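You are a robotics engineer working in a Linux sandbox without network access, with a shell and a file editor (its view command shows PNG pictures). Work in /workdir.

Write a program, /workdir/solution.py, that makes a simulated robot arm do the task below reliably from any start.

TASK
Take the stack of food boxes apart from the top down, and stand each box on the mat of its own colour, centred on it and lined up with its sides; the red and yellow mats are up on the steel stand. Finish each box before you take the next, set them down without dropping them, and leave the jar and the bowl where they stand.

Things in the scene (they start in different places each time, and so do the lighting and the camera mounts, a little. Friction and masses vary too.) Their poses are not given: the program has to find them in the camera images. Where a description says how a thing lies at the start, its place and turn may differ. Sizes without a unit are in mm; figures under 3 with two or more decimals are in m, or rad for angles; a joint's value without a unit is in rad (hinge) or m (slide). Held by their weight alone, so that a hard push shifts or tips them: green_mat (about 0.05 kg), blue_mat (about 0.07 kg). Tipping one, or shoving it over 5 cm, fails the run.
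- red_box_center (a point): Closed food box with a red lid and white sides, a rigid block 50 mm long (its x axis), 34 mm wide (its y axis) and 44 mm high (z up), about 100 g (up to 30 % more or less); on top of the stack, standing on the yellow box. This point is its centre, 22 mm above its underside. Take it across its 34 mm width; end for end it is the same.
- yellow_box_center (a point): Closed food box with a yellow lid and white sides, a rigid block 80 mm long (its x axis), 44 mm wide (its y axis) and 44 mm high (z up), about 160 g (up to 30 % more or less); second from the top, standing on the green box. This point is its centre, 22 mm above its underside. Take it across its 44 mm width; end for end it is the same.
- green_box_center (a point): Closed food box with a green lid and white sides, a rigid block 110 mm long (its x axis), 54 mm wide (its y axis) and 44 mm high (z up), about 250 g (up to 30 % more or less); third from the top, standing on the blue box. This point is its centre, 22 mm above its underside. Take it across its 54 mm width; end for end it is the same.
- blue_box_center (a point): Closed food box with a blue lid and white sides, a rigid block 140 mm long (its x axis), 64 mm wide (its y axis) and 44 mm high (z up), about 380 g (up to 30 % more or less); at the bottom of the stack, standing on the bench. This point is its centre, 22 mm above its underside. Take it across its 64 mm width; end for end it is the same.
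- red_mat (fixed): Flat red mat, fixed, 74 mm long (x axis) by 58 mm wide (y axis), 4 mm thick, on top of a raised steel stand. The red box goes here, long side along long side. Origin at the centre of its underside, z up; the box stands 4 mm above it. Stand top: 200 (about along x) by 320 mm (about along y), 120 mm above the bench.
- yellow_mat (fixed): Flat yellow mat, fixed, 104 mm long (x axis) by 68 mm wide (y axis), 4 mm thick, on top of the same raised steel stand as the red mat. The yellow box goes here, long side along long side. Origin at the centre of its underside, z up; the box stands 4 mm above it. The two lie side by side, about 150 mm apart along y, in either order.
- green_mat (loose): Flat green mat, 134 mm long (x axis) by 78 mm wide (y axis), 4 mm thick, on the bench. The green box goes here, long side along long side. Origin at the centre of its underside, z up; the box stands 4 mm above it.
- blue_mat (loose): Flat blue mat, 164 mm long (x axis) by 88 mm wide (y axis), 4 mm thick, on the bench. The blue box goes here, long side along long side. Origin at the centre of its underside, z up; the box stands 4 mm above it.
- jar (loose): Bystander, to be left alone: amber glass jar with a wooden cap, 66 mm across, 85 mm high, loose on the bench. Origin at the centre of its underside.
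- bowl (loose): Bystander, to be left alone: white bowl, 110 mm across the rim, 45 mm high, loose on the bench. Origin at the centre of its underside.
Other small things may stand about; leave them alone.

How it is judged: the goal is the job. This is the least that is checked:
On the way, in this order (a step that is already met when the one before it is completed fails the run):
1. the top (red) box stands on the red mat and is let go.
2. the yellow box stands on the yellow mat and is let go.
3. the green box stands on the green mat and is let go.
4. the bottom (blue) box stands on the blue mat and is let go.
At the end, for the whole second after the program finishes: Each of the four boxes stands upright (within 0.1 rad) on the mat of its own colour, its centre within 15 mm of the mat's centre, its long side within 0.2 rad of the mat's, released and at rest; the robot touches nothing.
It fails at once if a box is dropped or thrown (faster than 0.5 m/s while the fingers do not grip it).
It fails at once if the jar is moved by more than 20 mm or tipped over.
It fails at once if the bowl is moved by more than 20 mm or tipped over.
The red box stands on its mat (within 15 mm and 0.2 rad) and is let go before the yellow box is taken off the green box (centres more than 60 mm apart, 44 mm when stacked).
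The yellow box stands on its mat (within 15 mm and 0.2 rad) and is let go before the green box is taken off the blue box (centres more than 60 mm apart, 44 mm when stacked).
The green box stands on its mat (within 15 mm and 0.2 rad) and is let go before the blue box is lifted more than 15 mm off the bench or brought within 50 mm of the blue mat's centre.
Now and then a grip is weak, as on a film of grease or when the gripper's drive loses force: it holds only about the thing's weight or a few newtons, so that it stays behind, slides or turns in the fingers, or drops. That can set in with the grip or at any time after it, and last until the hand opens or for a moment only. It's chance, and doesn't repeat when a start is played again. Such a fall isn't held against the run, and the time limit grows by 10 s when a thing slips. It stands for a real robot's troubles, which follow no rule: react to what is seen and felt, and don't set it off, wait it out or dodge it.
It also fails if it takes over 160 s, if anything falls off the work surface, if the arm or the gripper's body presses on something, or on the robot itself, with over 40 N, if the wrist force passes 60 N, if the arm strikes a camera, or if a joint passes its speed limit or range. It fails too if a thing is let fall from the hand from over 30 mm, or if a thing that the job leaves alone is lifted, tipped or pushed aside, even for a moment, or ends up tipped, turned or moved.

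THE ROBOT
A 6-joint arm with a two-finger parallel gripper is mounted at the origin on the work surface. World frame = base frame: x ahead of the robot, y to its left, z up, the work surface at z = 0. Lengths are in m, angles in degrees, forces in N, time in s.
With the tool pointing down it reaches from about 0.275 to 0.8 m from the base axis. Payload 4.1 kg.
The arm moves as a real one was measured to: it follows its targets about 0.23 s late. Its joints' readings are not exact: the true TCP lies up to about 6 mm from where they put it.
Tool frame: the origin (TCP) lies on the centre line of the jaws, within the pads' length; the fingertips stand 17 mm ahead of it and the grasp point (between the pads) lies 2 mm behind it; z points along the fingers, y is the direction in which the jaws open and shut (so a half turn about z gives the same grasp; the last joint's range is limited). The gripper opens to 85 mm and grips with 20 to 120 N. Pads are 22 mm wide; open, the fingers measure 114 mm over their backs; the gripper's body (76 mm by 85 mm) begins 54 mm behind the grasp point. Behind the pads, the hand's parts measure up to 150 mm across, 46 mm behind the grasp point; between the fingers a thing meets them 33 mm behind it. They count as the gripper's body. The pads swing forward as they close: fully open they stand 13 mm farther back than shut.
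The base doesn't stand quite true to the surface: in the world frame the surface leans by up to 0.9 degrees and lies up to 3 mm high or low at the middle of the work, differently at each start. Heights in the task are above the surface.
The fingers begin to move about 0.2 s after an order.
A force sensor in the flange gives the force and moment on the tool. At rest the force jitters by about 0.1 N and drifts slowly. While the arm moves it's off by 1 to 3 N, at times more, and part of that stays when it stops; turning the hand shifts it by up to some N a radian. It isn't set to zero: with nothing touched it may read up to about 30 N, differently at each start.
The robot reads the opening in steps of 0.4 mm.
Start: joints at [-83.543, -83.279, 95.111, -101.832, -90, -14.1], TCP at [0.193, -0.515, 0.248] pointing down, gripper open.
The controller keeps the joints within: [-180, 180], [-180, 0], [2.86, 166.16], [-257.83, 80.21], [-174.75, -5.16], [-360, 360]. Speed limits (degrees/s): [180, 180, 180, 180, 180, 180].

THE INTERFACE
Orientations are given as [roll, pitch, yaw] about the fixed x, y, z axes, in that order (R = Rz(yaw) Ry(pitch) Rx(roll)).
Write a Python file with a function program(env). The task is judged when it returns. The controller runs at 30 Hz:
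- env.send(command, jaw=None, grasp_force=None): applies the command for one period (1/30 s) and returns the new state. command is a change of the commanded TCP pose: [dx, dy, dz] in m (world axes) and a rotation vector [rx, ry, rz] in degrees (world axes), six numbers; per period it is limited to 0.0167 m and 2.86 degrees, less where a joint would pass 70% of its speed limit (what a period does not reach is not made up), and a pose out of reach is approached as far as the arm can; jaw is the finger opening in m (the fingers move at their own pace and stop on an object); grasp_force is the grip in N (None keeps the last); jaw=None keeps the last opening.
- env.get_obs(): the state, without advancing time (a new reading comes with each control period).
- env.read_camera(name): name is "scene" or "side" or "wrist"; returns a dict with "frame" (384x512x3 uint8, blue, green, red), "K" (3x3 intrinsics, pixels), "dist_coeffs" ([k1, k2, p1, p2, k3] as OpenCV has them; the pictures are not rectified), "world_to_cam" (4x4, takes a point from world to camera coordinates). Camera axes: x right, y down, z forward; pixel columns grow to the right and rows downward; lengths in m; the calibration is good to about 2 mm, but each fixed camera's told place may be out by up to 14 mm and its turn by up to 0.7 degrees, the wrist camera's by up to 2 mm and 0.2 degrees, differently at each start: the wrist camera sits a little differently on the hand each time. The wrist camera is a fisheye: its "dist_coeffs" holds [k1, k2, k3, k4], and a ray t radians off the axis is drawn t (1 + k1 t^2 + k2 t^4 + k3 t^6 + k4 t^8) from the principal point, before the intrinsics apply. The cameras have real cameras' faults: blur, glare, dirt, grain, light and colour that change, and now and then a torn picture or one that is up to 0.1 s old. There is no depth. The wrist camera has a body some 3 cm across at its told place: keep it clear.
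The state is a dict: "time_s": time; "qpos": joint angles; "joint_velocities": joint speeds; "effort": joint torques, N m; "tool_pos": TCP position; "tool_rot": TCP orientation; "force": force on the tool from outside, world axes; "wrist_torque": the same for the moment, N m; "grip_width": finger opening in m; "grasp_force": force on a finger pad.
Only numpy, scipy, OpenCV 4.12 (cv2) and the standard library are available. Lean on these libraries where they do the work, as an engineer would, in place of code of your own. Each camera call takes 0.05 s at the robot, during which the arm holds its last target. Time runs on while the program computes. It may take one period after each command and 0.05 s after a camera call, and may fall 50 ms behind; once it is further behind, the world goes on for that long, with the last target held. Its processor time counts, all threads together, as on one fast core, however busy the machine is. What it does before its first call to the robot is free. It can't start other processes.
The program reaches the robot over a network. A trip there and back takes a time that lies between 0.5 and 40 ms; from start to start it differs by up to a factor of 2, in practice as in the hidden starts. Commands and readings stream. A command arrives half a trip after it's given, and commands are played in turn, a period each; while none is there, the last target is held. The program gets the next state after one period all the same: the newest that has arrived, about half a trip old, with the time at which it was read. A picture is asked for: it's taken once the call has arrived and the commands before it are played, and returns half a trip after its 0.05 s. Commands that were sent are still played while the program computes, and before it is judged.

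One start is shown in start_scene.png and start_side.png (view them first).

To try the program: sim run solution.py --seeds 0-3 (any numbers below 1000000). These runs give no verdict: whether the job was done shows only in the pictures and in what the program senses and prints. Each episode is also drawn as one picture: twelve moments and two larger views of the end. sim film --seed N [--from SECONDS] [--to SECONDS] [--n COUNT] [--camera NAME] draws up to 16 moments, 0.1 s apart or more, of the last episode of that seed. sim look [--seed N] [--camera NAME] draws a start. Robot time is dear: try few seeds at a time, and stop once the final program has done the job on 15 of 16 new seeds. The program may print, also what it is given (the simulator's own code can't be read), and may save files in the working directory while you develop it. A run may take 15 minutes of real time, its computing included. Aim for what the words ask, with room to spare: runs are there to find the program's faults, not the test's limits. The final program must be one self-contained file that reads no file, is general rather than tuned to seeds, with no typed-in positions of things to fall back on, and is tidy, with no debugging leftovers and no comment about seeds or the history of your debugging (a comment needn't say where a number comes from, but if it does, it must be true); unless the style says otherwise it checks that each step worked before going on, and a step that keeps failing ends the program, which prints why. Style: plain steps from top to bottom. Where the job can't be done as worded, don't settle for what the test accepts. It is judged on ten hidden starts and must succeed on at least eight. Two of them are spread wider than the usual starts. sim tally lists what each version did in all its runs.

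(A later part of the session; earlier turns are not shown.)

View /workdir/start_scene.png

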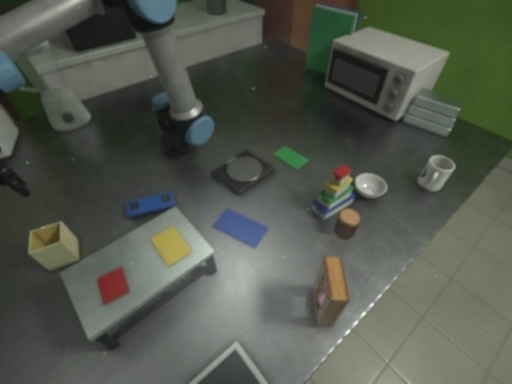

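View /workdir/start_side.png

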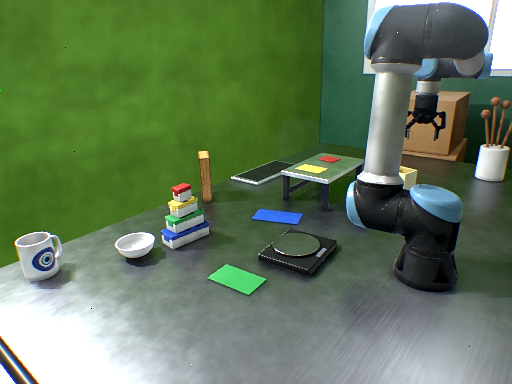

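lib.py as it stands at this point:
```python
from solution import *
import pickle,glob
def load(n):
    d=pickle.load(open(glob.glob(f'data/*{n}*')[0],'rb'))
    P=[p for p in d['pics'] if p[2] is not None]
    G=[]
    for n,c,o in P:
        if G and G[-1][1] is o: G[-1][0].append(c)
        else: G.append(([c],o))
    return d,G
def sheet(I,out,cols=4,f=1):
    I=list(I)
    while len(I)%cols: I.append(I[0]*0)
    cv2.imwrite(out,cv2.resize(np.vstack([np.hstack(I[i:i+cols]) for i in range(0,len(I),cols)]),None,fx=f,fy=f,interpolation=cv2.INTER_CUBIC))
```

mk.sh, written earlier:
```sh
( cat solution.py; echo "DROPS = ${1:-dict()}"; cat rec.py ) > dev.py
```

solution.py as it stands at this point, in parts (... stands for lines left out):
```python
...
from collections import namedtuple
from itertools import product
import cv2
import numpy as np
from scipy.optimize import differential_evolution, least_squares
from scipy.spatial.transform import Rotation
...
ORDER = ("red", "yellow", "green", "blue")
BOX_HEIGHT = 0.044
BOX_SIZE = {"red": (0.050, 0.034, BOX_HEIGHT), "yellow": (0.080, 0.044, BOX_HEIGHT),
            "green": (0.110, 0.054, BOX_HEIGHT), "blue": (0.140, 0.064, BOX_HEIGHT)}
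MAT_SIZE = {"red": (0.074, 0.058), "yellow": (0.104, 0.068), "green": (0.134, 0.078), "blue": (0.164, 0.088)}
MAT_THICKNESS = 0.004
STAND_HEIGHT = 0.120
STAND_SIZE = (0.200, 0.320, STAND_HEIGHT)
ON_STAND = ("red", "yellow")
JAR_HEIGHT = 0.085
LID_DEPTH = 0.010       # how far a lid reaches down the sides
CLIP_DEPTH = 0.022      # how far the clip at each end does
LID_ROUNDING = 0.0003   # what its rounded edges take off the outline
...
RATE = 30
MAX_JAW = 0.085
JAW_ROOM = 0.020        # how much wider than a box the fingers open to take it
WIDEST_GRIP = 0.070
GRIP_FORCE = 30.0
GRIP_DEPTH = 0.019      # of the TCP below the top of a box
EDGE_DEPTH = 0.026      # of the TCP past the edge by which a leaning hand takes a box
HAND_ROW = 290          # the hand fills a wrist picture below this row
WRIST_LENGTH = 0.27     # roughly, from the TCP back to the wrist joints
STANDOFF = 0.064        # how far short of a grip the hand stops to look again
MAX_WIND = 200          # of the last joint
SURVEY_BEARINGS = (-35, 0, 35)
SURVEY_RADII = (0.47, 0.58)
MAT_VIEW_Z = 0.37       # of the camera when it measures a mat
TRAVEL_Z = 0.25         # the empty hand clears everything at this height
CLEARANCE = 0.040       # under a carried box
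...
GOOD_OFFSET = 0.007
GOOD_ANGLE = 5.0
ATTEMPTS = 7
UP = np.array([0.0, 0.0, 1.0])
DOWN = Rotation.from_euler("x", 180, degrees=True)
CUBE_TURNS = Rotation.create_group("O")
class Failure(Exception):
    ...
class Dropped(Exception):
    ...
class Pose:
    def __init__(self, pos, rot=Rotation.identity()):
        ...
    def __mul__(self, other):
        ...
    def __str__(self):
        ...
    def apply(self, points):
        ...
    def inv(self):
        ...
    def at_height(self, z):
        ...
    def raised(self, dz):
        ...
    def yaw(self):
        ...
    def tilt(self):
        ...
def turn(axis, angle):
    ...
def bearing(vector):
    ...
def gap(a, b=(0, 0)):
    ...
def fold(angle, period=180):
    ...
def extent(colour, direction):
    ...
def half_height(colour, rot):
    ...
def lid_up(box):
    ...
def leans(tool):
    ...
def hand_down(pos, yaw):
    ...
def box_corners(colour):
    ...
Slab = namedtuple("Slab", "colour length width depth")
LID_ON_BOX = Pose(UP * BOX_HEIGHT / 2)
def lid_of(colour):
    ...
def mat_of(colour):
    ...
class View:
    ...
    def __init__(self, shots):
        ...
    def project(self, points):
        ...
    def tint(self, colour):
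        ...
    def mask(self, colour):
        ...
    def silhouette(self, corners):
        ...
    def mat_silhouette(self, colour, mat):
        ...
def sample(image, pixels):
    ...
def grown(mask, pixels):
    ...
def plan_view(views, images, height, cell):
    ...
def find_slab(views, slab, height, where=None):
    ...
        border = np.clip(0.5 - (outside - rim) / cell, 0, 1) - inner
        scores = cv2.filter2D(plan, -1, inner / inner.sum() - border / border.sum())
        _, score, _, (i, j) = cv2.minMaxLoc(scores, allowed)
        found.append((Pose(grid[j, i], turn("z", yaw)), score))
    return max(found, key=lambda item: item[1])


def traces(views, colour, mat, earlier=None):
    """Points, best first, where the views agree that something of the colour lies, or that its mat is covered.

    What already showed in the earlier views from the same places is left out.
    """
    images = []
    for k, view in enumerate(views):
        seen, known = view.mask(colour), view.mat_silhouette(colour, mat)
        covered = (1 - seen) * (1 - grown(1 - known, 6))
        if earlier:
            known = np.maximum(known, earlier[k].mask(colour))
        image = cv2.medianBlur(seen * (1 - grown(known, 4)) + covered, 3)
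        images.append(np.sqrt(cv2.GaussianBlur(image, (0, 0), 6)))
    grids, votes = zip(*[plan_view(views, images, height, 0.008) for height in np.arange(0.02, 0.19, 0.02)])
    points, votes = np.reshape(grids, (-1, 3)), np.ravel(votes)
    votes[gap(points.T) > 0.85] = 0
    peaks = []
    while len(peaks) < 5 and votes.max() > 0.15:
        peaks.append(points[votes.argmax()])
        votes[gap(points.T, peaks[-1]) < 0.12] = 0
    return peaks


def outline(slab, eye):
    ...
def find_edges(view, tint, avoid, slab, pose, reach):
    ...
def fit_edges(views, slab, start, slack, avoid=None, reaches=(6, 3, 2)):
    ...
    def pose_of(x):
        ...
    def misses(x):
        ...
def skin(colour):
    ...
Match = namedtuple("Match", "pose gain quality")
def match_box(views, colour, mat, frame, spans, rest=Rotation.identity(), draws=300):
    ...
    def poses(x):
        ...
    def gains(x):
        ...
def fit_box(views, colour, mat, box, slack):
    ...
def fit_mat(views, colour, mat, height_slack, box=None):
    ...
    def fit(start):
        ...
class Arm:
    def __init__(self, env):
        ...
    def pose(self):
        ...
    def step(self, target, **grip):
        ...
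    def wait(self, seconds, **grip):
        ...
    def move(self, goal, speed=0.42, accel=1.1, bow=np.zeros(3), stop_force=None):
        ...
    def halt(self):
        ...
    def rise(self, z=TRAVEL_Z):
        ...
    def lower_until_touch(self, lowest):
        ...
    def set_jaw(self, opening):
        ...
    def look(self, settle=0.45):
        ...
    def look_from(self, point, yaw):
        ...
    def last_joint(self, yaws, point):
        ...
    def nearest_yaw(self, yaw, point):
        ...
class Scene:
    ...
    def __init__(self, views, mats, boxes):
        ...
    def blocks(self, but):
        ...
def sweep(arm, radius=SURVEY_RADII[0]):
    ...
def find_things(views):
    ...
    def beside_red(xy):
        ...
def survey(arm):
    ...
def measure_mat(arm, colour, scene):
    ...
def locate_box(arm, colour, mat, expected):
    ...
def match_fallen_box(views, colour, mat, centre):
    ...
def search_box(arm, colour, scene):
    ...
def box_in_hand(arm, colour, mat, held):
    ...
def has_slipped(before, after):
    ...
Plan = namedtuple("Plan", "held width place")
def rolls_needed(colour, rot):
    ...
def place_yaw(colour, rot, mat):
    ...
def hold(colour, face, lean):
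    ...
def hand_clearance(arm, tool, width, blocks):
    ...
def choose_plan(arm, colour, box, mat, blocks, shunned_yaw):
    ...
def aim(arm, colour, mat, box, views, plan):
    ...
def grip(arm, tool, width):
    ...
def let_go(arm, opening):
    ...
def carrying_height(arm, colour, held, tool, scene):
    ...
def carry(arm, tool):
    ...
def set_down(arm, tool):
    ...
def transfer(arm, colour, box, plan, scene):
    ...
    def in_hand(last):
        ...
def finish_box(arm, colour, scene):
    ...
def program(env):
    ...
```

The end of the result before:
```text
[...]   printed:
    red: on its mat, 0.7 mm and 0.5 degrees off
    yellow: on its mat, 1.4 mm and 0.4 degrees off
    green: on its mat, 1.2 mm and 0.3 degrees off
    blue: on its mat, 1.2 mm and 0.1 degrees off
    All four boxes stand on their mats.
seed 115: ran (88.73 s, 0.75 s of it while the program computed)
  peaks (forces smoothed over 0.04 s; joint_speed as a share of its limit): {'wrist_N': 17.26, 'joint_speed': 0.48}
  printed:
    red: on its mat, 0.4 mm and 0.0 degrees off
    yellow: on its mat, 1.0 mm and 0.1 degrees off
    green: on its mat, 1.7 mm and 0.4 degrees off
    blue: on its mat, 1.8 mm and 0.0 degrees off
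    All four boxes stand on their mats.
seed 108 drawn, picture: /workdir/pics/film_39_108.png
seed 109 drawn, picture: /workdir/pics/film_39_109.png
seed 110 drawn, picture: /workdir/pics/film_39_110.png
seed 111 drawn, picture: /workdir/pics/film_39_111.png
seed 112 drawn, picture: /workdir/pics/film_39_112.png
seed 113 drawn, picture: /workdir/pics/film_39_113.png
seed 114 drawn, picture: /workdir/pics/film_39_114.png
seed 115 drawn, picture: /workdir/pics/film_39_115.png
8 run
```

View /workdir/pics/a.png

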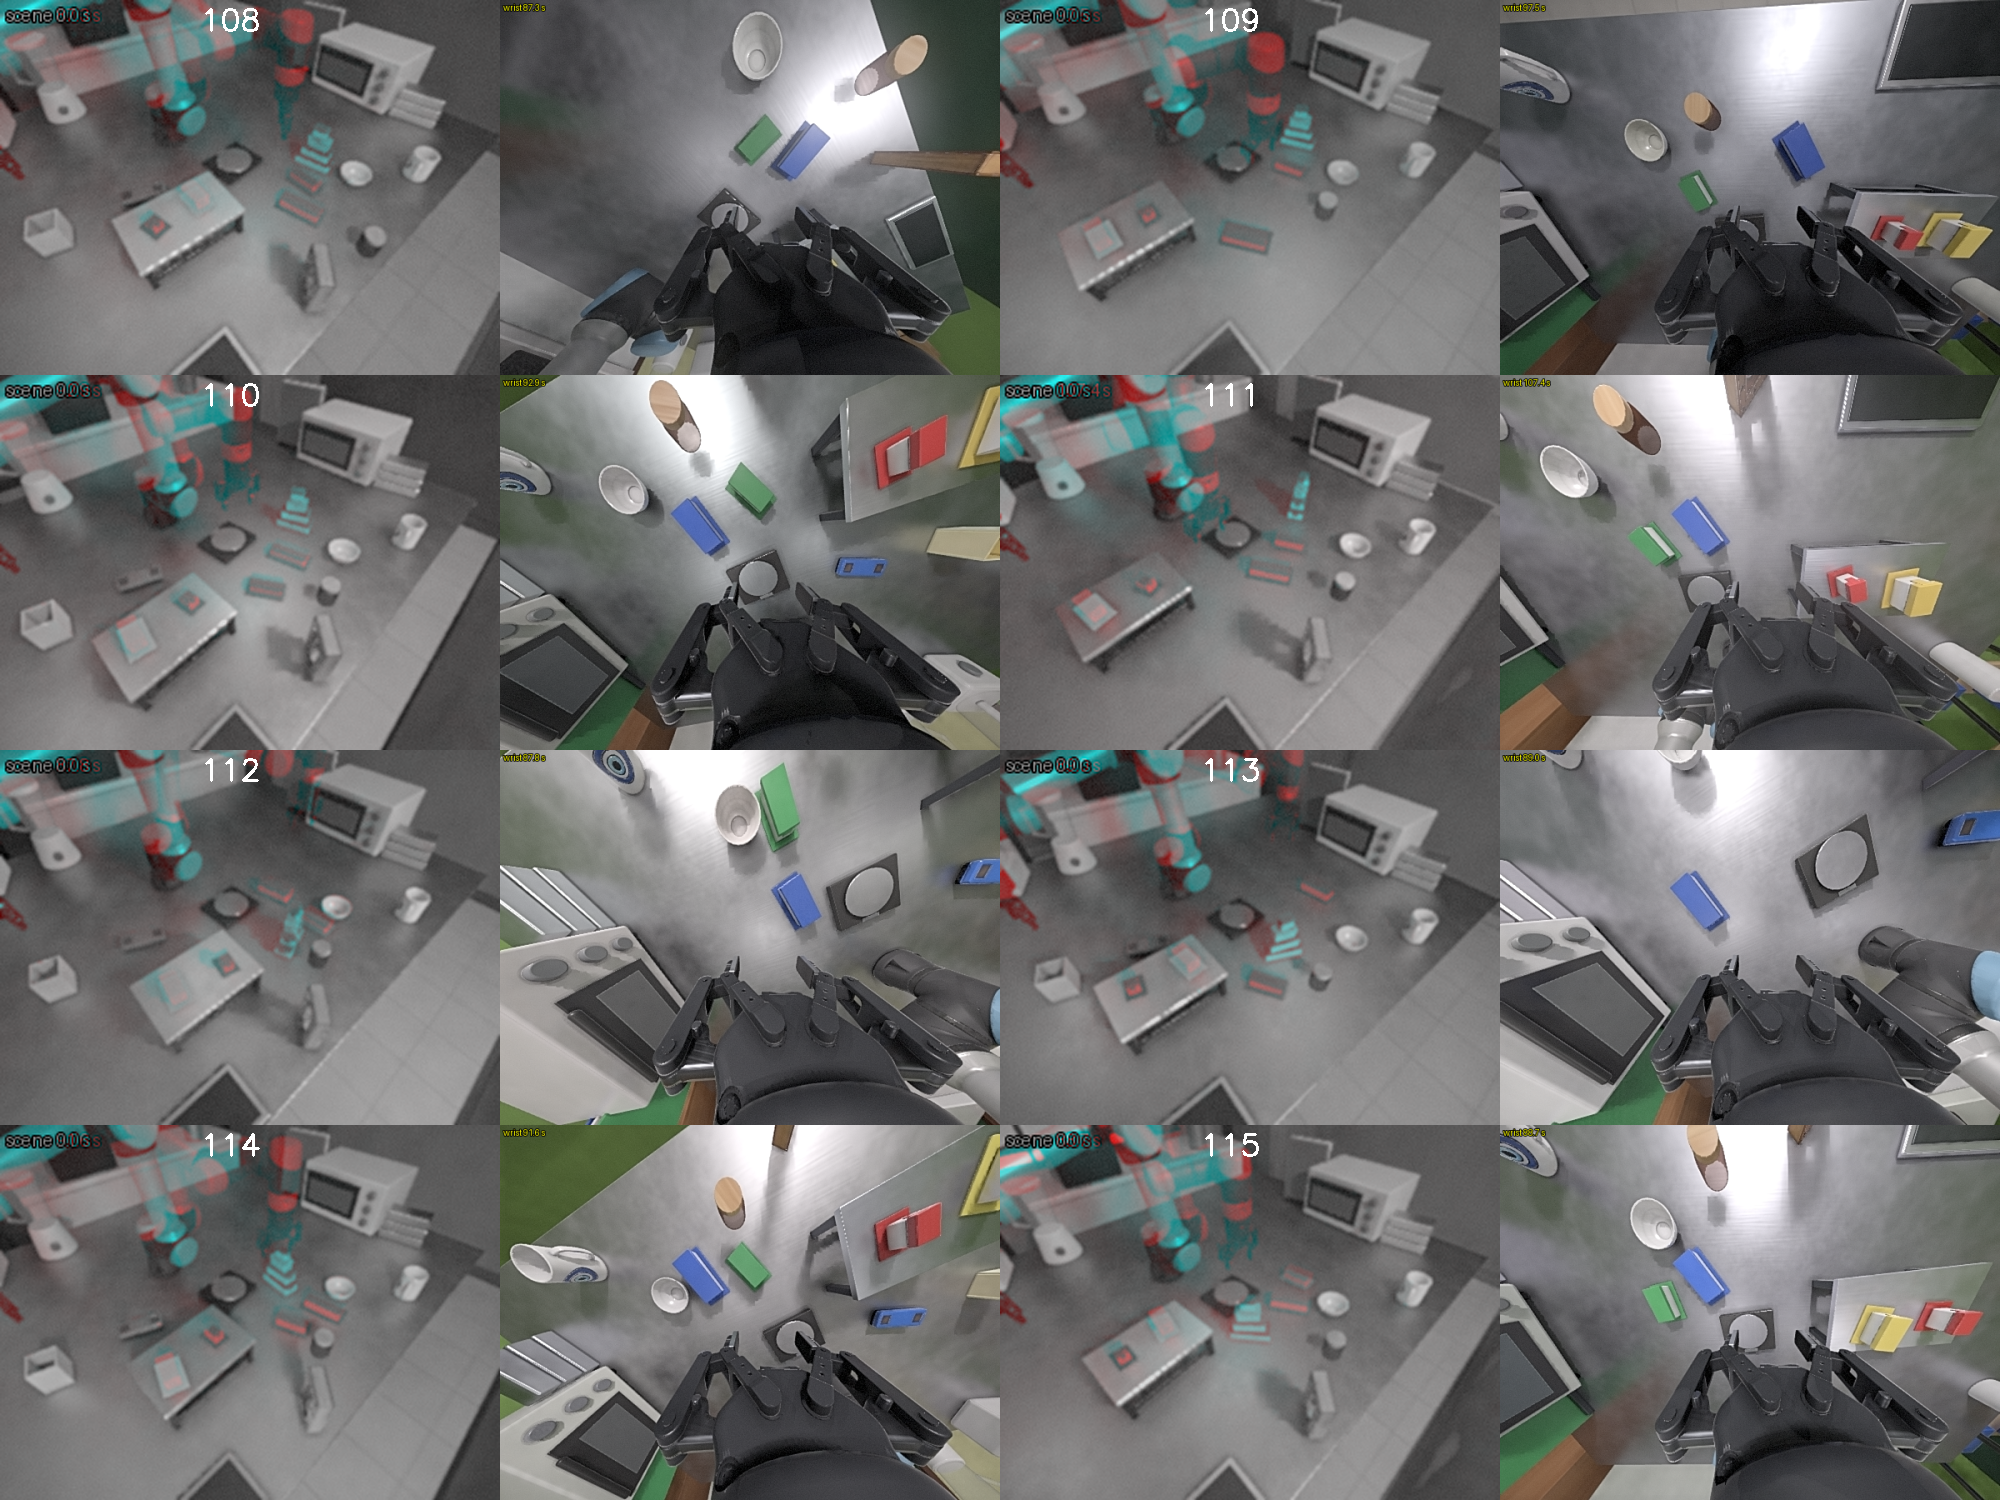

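```bash
cd /workdir; sim film --seed 112 --from 60 --to 68 --n 16 --camera wrist; python3 - <<'E'
import cv2,numpy as np,glob
R=[]
for s in (112,114,106,100):
    im=cv2.imread(sorted(glob.glob(f'pics/film_*_{s}.png'))[-1])
    R.append(np.hstack([cv2.resize(im[y+80:y+140,x+170:x+230],None,fx=5,fy=5,interpolation=cv2.INTER_CUBIC) for y,x in ((0,0),(225,900),(450,0),(450,300),(450,900))]))
cv2.imwrite('pics/b.png',np.vstack(R))
E
ls pics/part*
```

View /workdir/pics/b.png

```text
picture: /workdir/pics/part_1_112.png
pics/part_0_6.png
pics/part_1_112.png
```

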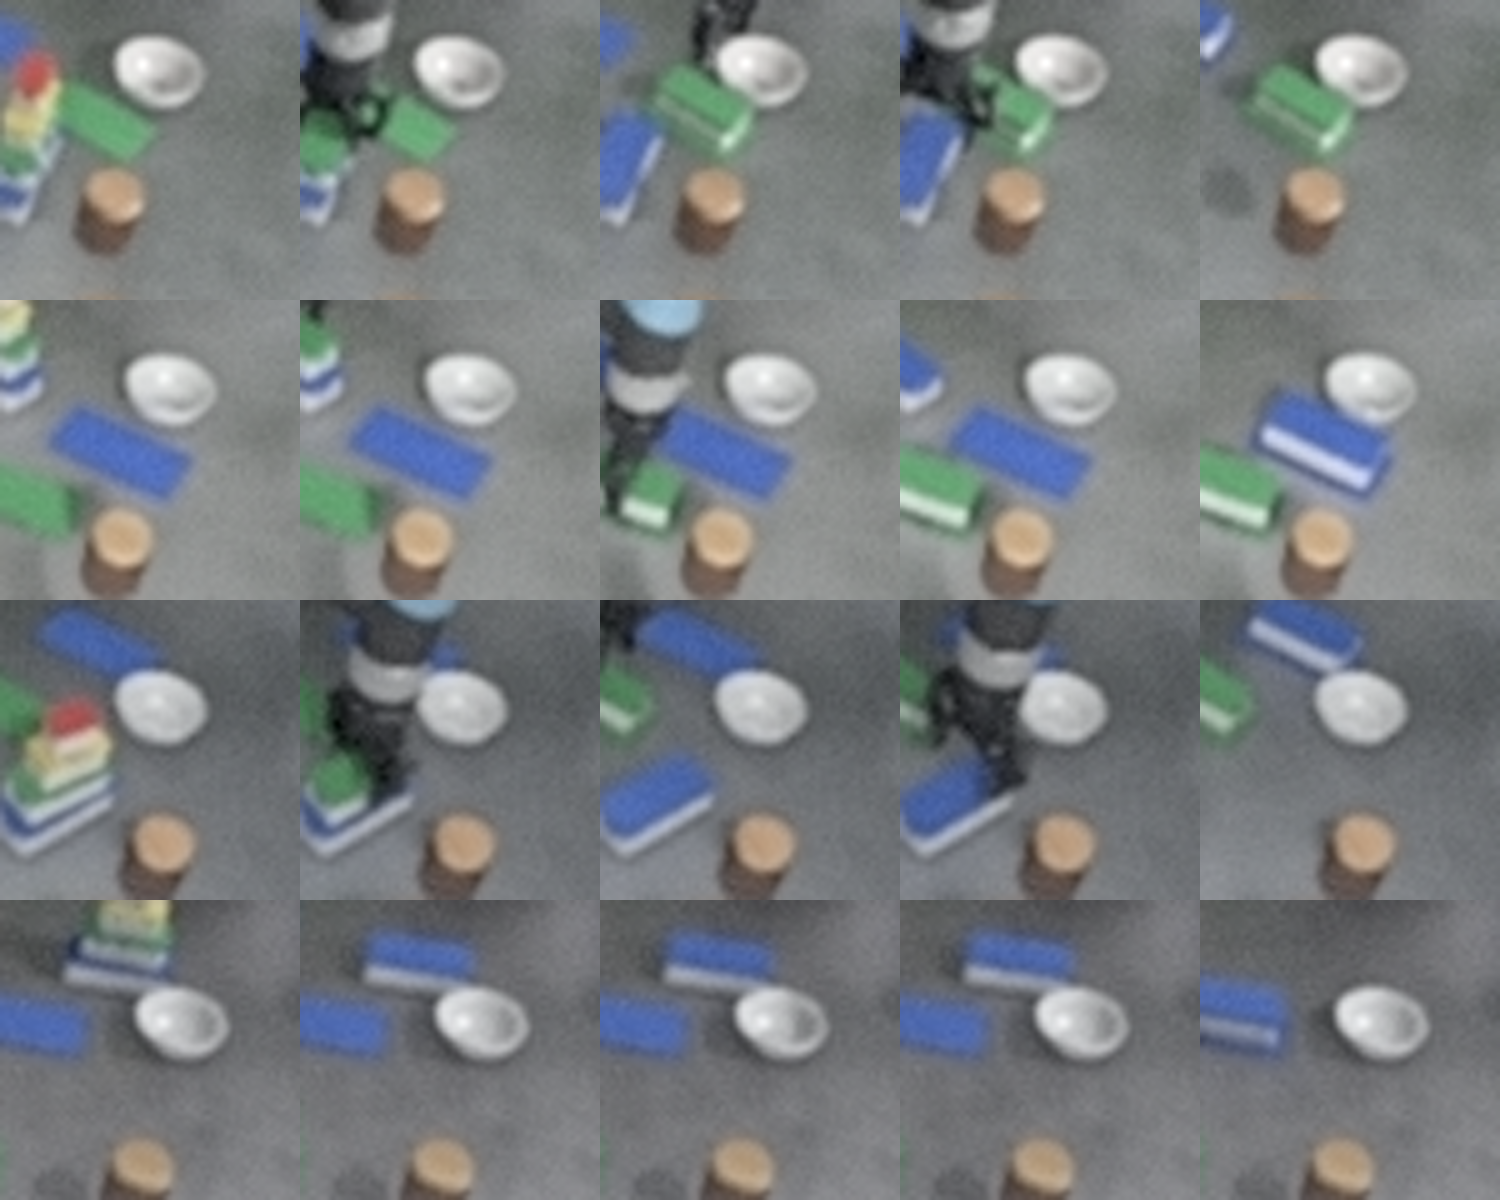

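View /workdir/pics/part_1_112.png

```bash
cd /workdir; sim film --seed 112 --from 63.5 --to 66.5 --n 12 --camera side; sim film --seed 114 --from 85 --to 90 --n 12 --camera wrist
```

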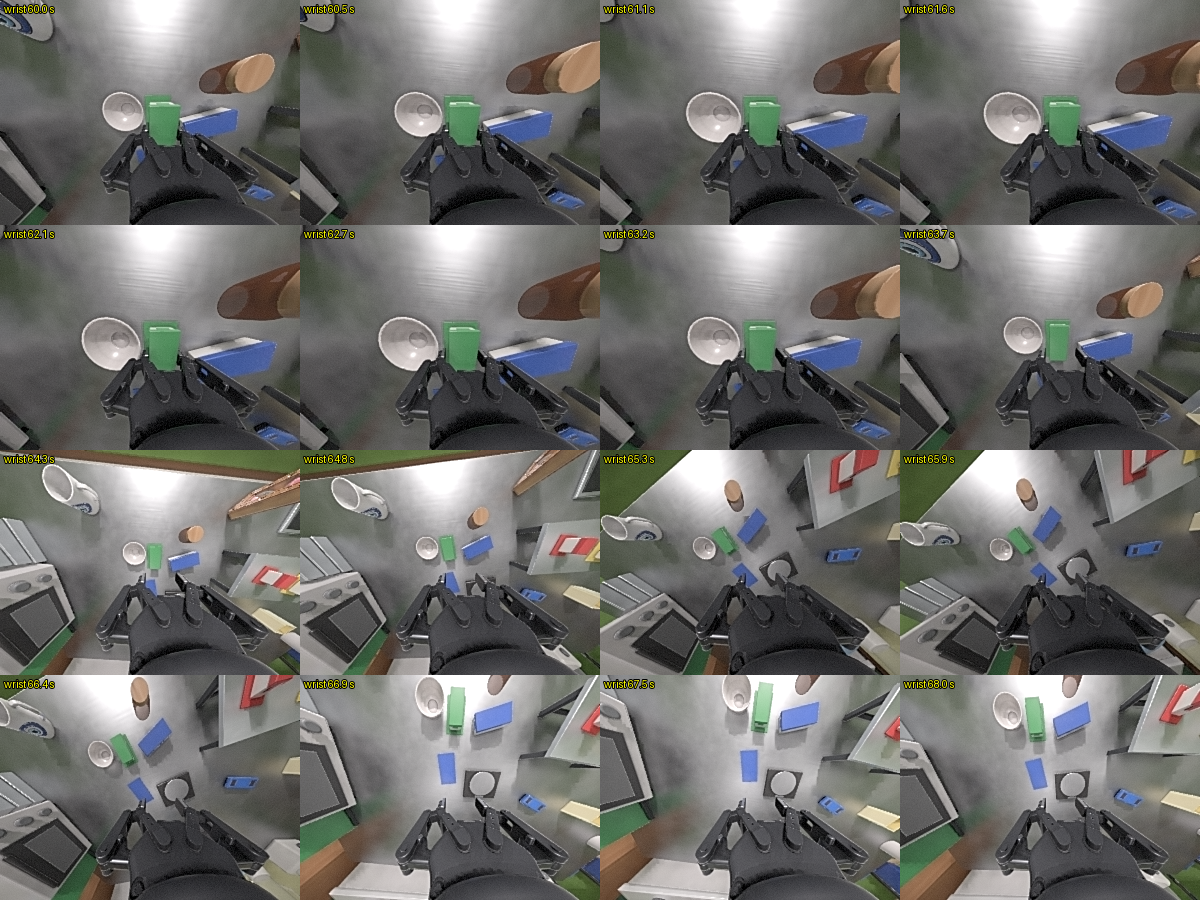

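```text
picture: /workdir/pics/part_2_112.png
picture: /workdir/pics/part_3_114.png
```

```bash
cd /workdir; for s in $(seq 200 271); do sim look --seed $s; done | sed 's/picture: //' > looks.txt; python3 - <<'E'
import cv2,numpy as np
I=[]
for k,f in enumerate(open('looks.txt').read().split()):
    im=cv2.imread(f)[110:280,240:420].astype('f4'); im=(im*110/im.mean()).clip(0,255).astype('u1'); im=cv2.resize(im,None,fx=1.7,fy=1.7,interpolation=cv2.INTER_CUBIC); cv2.putText(im,str(200+k),(2,18),0,.6,(255,255,255),2); I.append(im)
for n,J in (('a',I[:36]),('b',I[36:])): cv2.imwrite(f'pics/{n}.png',np.vstack([np.hstack(J[i:i+6]) for i in range(0,36,6)]))
E
```

View /workdir/pics/a.png

View /workdir/pics/b.png

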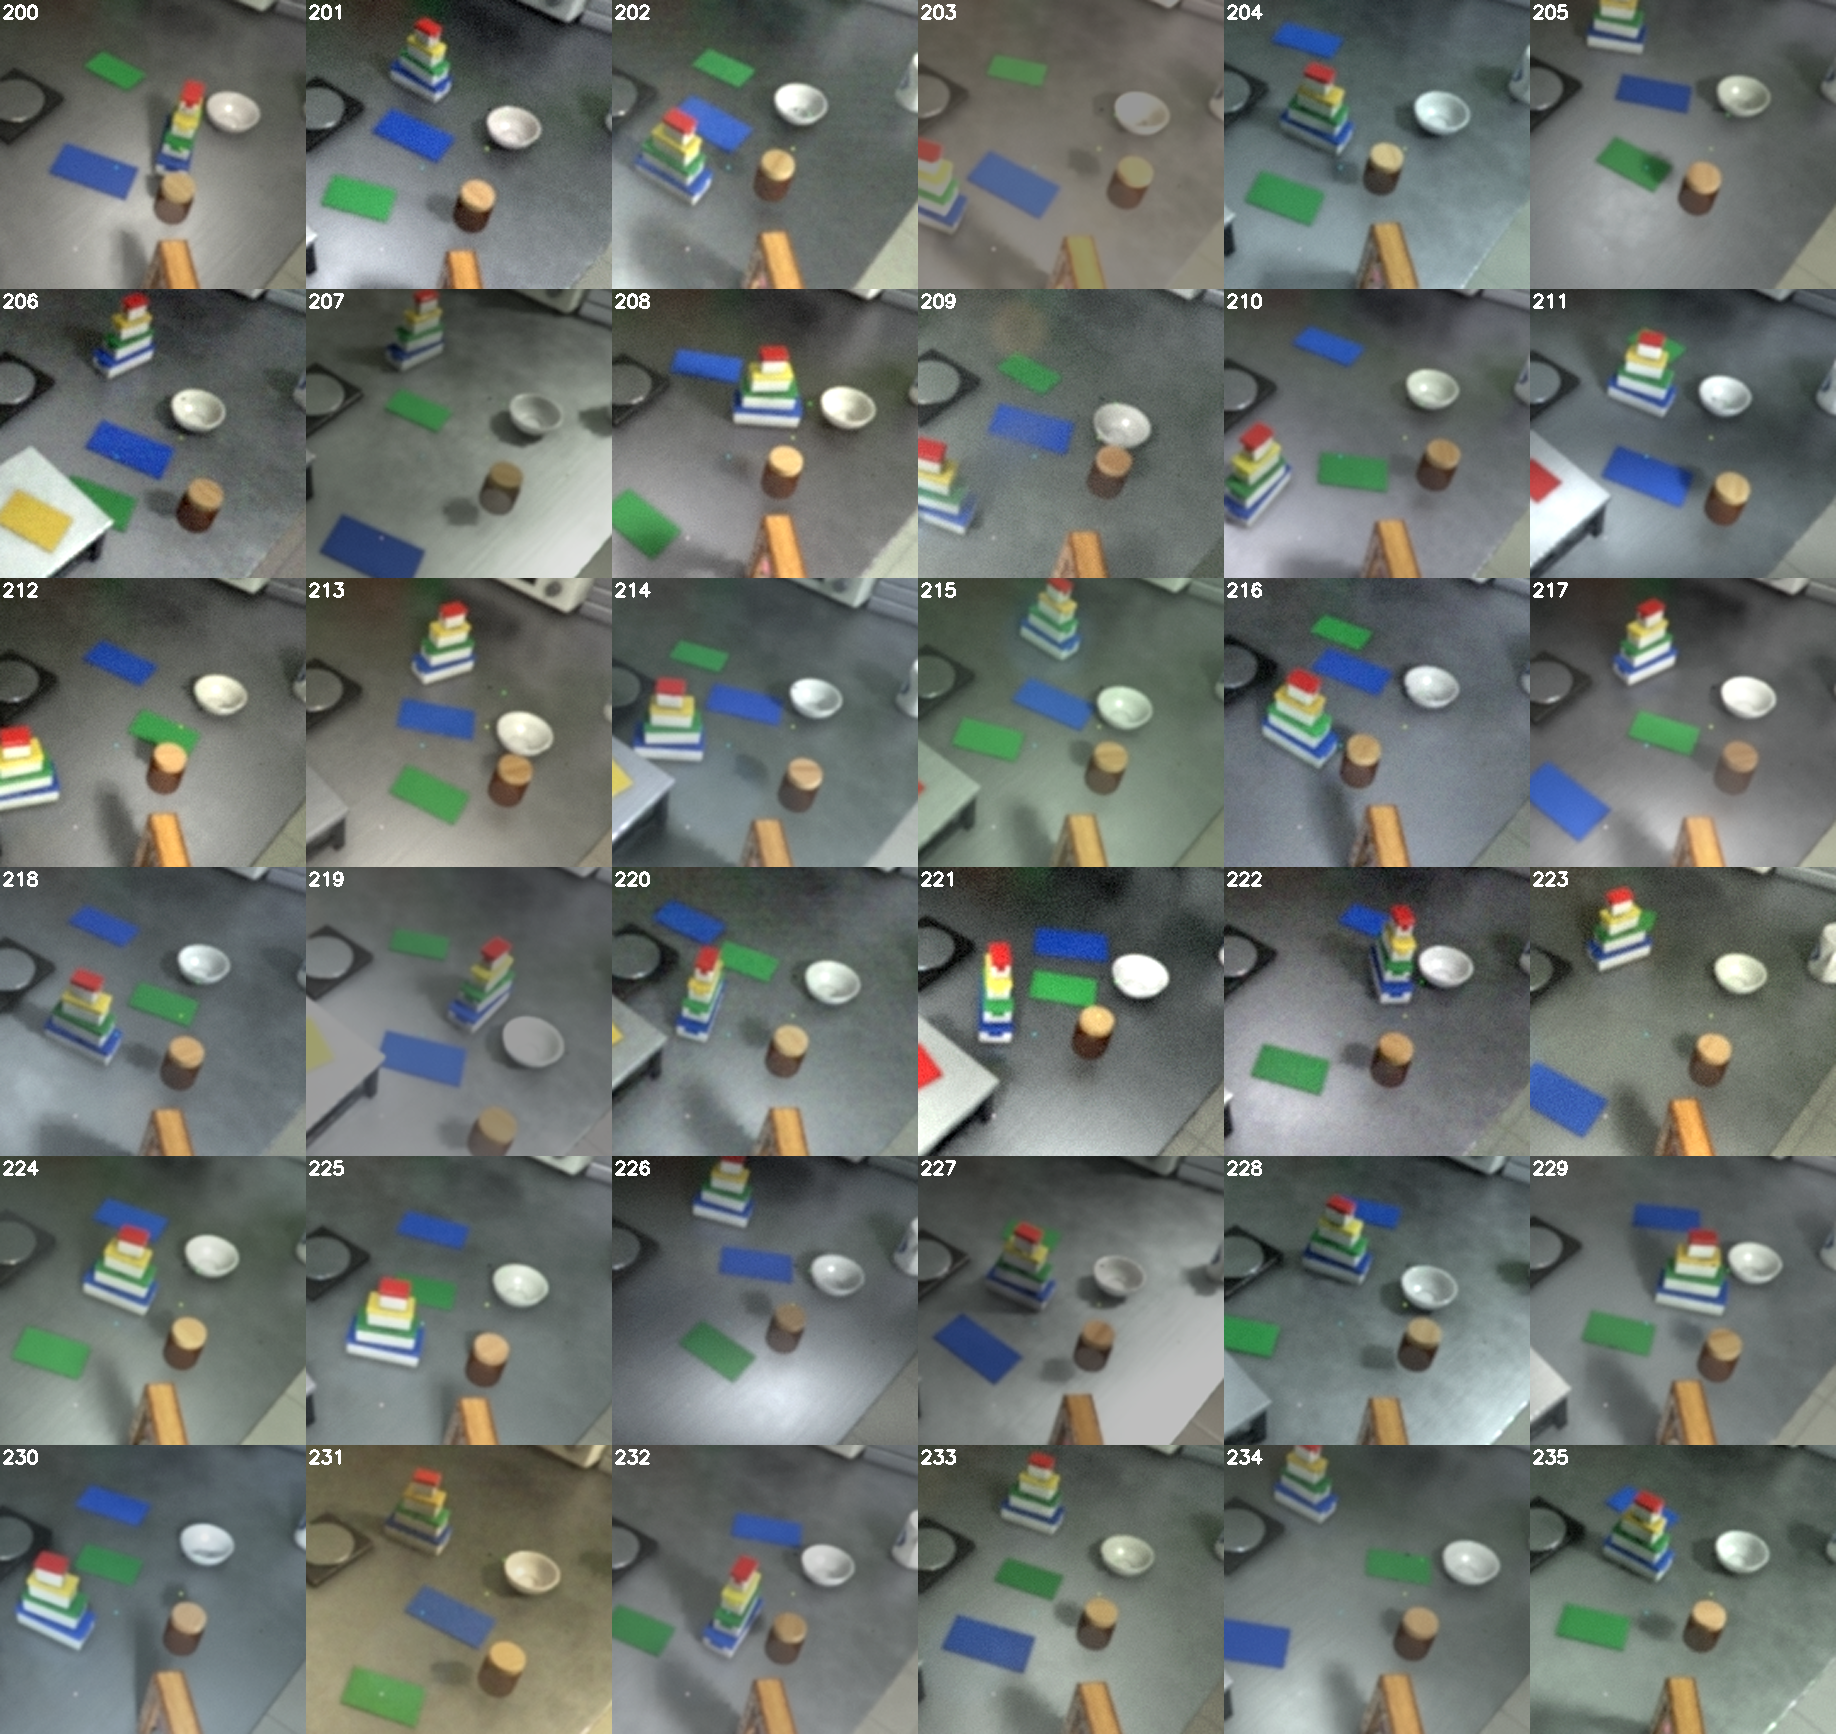

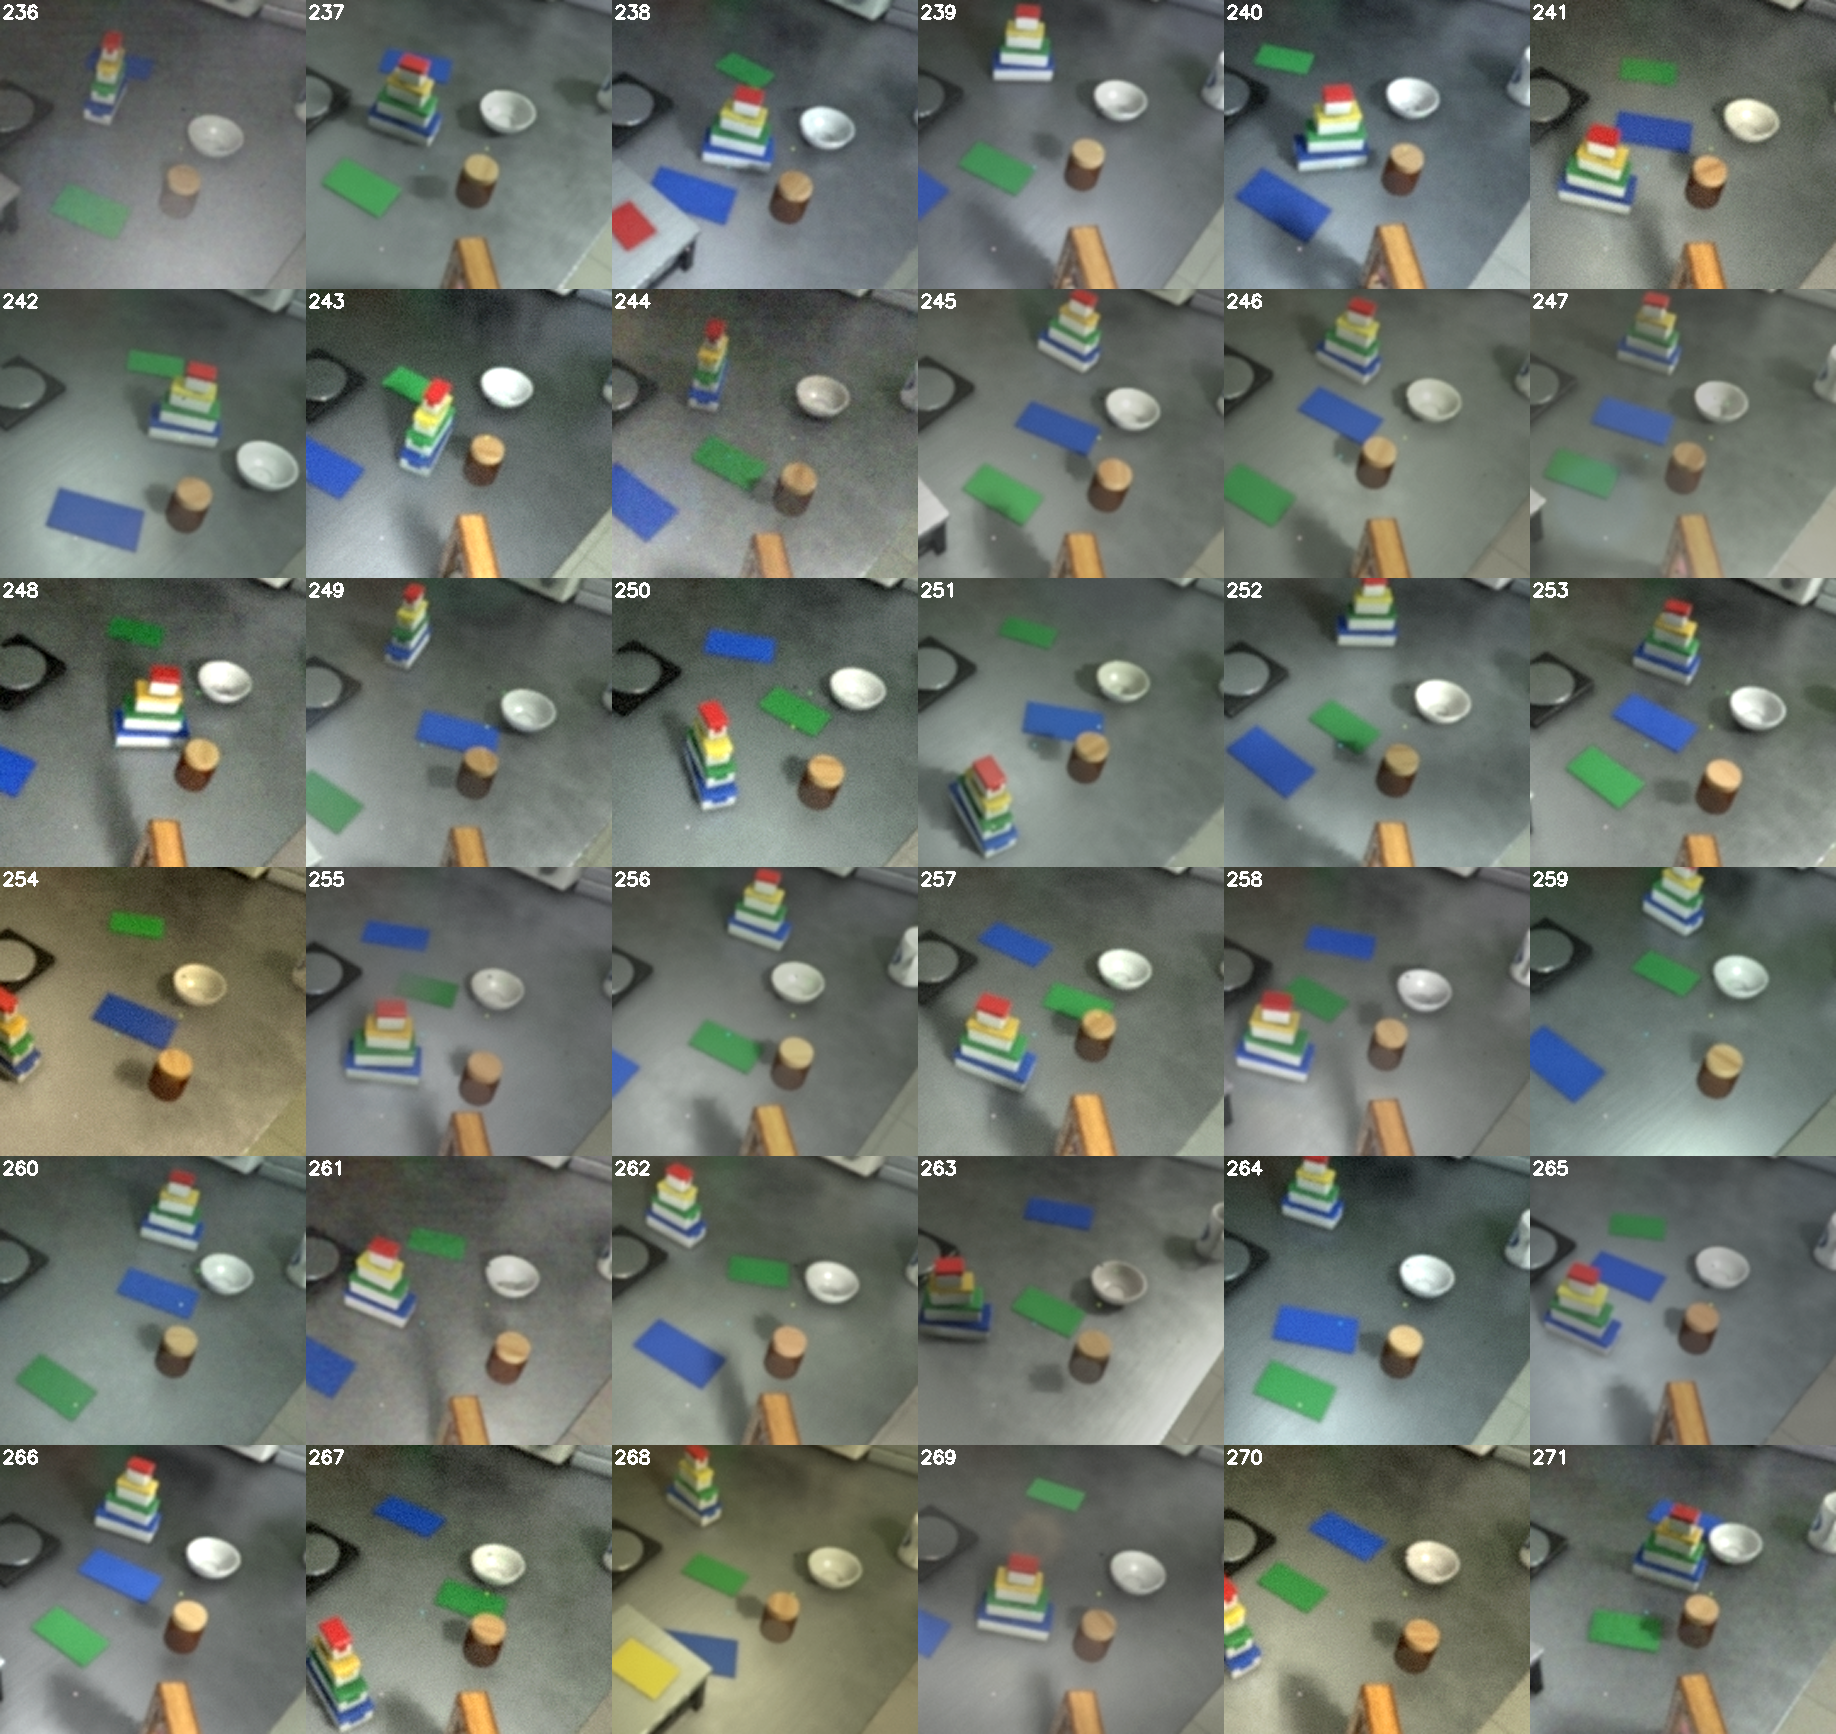

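```bash
cd /workdir; cp solution.py v3.py; python3 - <<'E'
s=open('/workdir/dbg.py').read()
def rep(a,b,n=1):
    global s
    assert s.count(a)==n,(a,s.count(a))
    s=s.replace(a,b)
rep('''def traces(''','''def find_rim(view, radius, height):
    """Search for a level circle of known size and height. Returns its centre and the share of it that is seen."""
    cell = 0.002
    grid, plan = plan_view([view], [np.log(view.image.mean(axis=2) + 10) - view.tint("blue") / (view.value + 15)],
                           height, cell)
    plan = cv2.GaussianBlur(plan, (0, 0), 1)
    dx, dy = cv2.Sobel(plan, -1, 1, 0) / 8, cv2.Sobel(plan, -1, 0, 1) / 8
    strength = dx ** 2 + dy ** 2 + 0.02 ** 2
    u, v = np.meshgrid(*[np.arange(-radius - 3 * cell, radius + 3.5 * cell, cell)] * 2)
    ring, angle = np.exp(-0.5 * ((np.hypot(u, v) - radius) / cell) ** 2), 2 * np.arctan2(v, u)
    scores = (cv2.filter2D((dx ** 2 - dy ** 2) / strength, -1, ring * np.cos(angle))
              + cv2.filter2D(2 * dx * dy / strength, -1, ring * np.sin(angle))) / ring.sum()
    _, score, _, (i, j) = cv2.minMaxLoc(scores)
    return grid[j, i], score


def traces(''')
open('/workdir/dbg.py','w').write(s)
E
sh mk.sh; cat > t10.py <<'E'
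from lib import *
import time
I=[]
for n in ('3809','3810','15679','15678','15680','15681','7315','7316'):
    d,G=load(n); 
    for i in (17,18,24,25):
        v=View(G[i][0]); im=v.image.astype('u1').copy(); t=time.time()
        for k,(r,h,c) in enumerate(((.055,.045,(0,0,255)),(.033,.085,(0,255,255)))):
            p,s=find_rim(v,r,h+.004); a=np.linspace(0,6.28,30)
            cv2.polylines(im,[np.int32(v.project(p+r*np.c_[np.cos(a),np.sin(a),0*a]))],True,c); cv2.putText(im,'%.2f %d %d'%(s,p[0]*1e3,p[1]*1e3),(150,250+25*k),0,.7,c,2)
        I.append(im[:290])
print(time.time()-t)
sheet(I,'pics/a.png',4,.85)
E
python3 t10.py
```

View /workdir/pics/a.png

```text
0.21128392219543457
```

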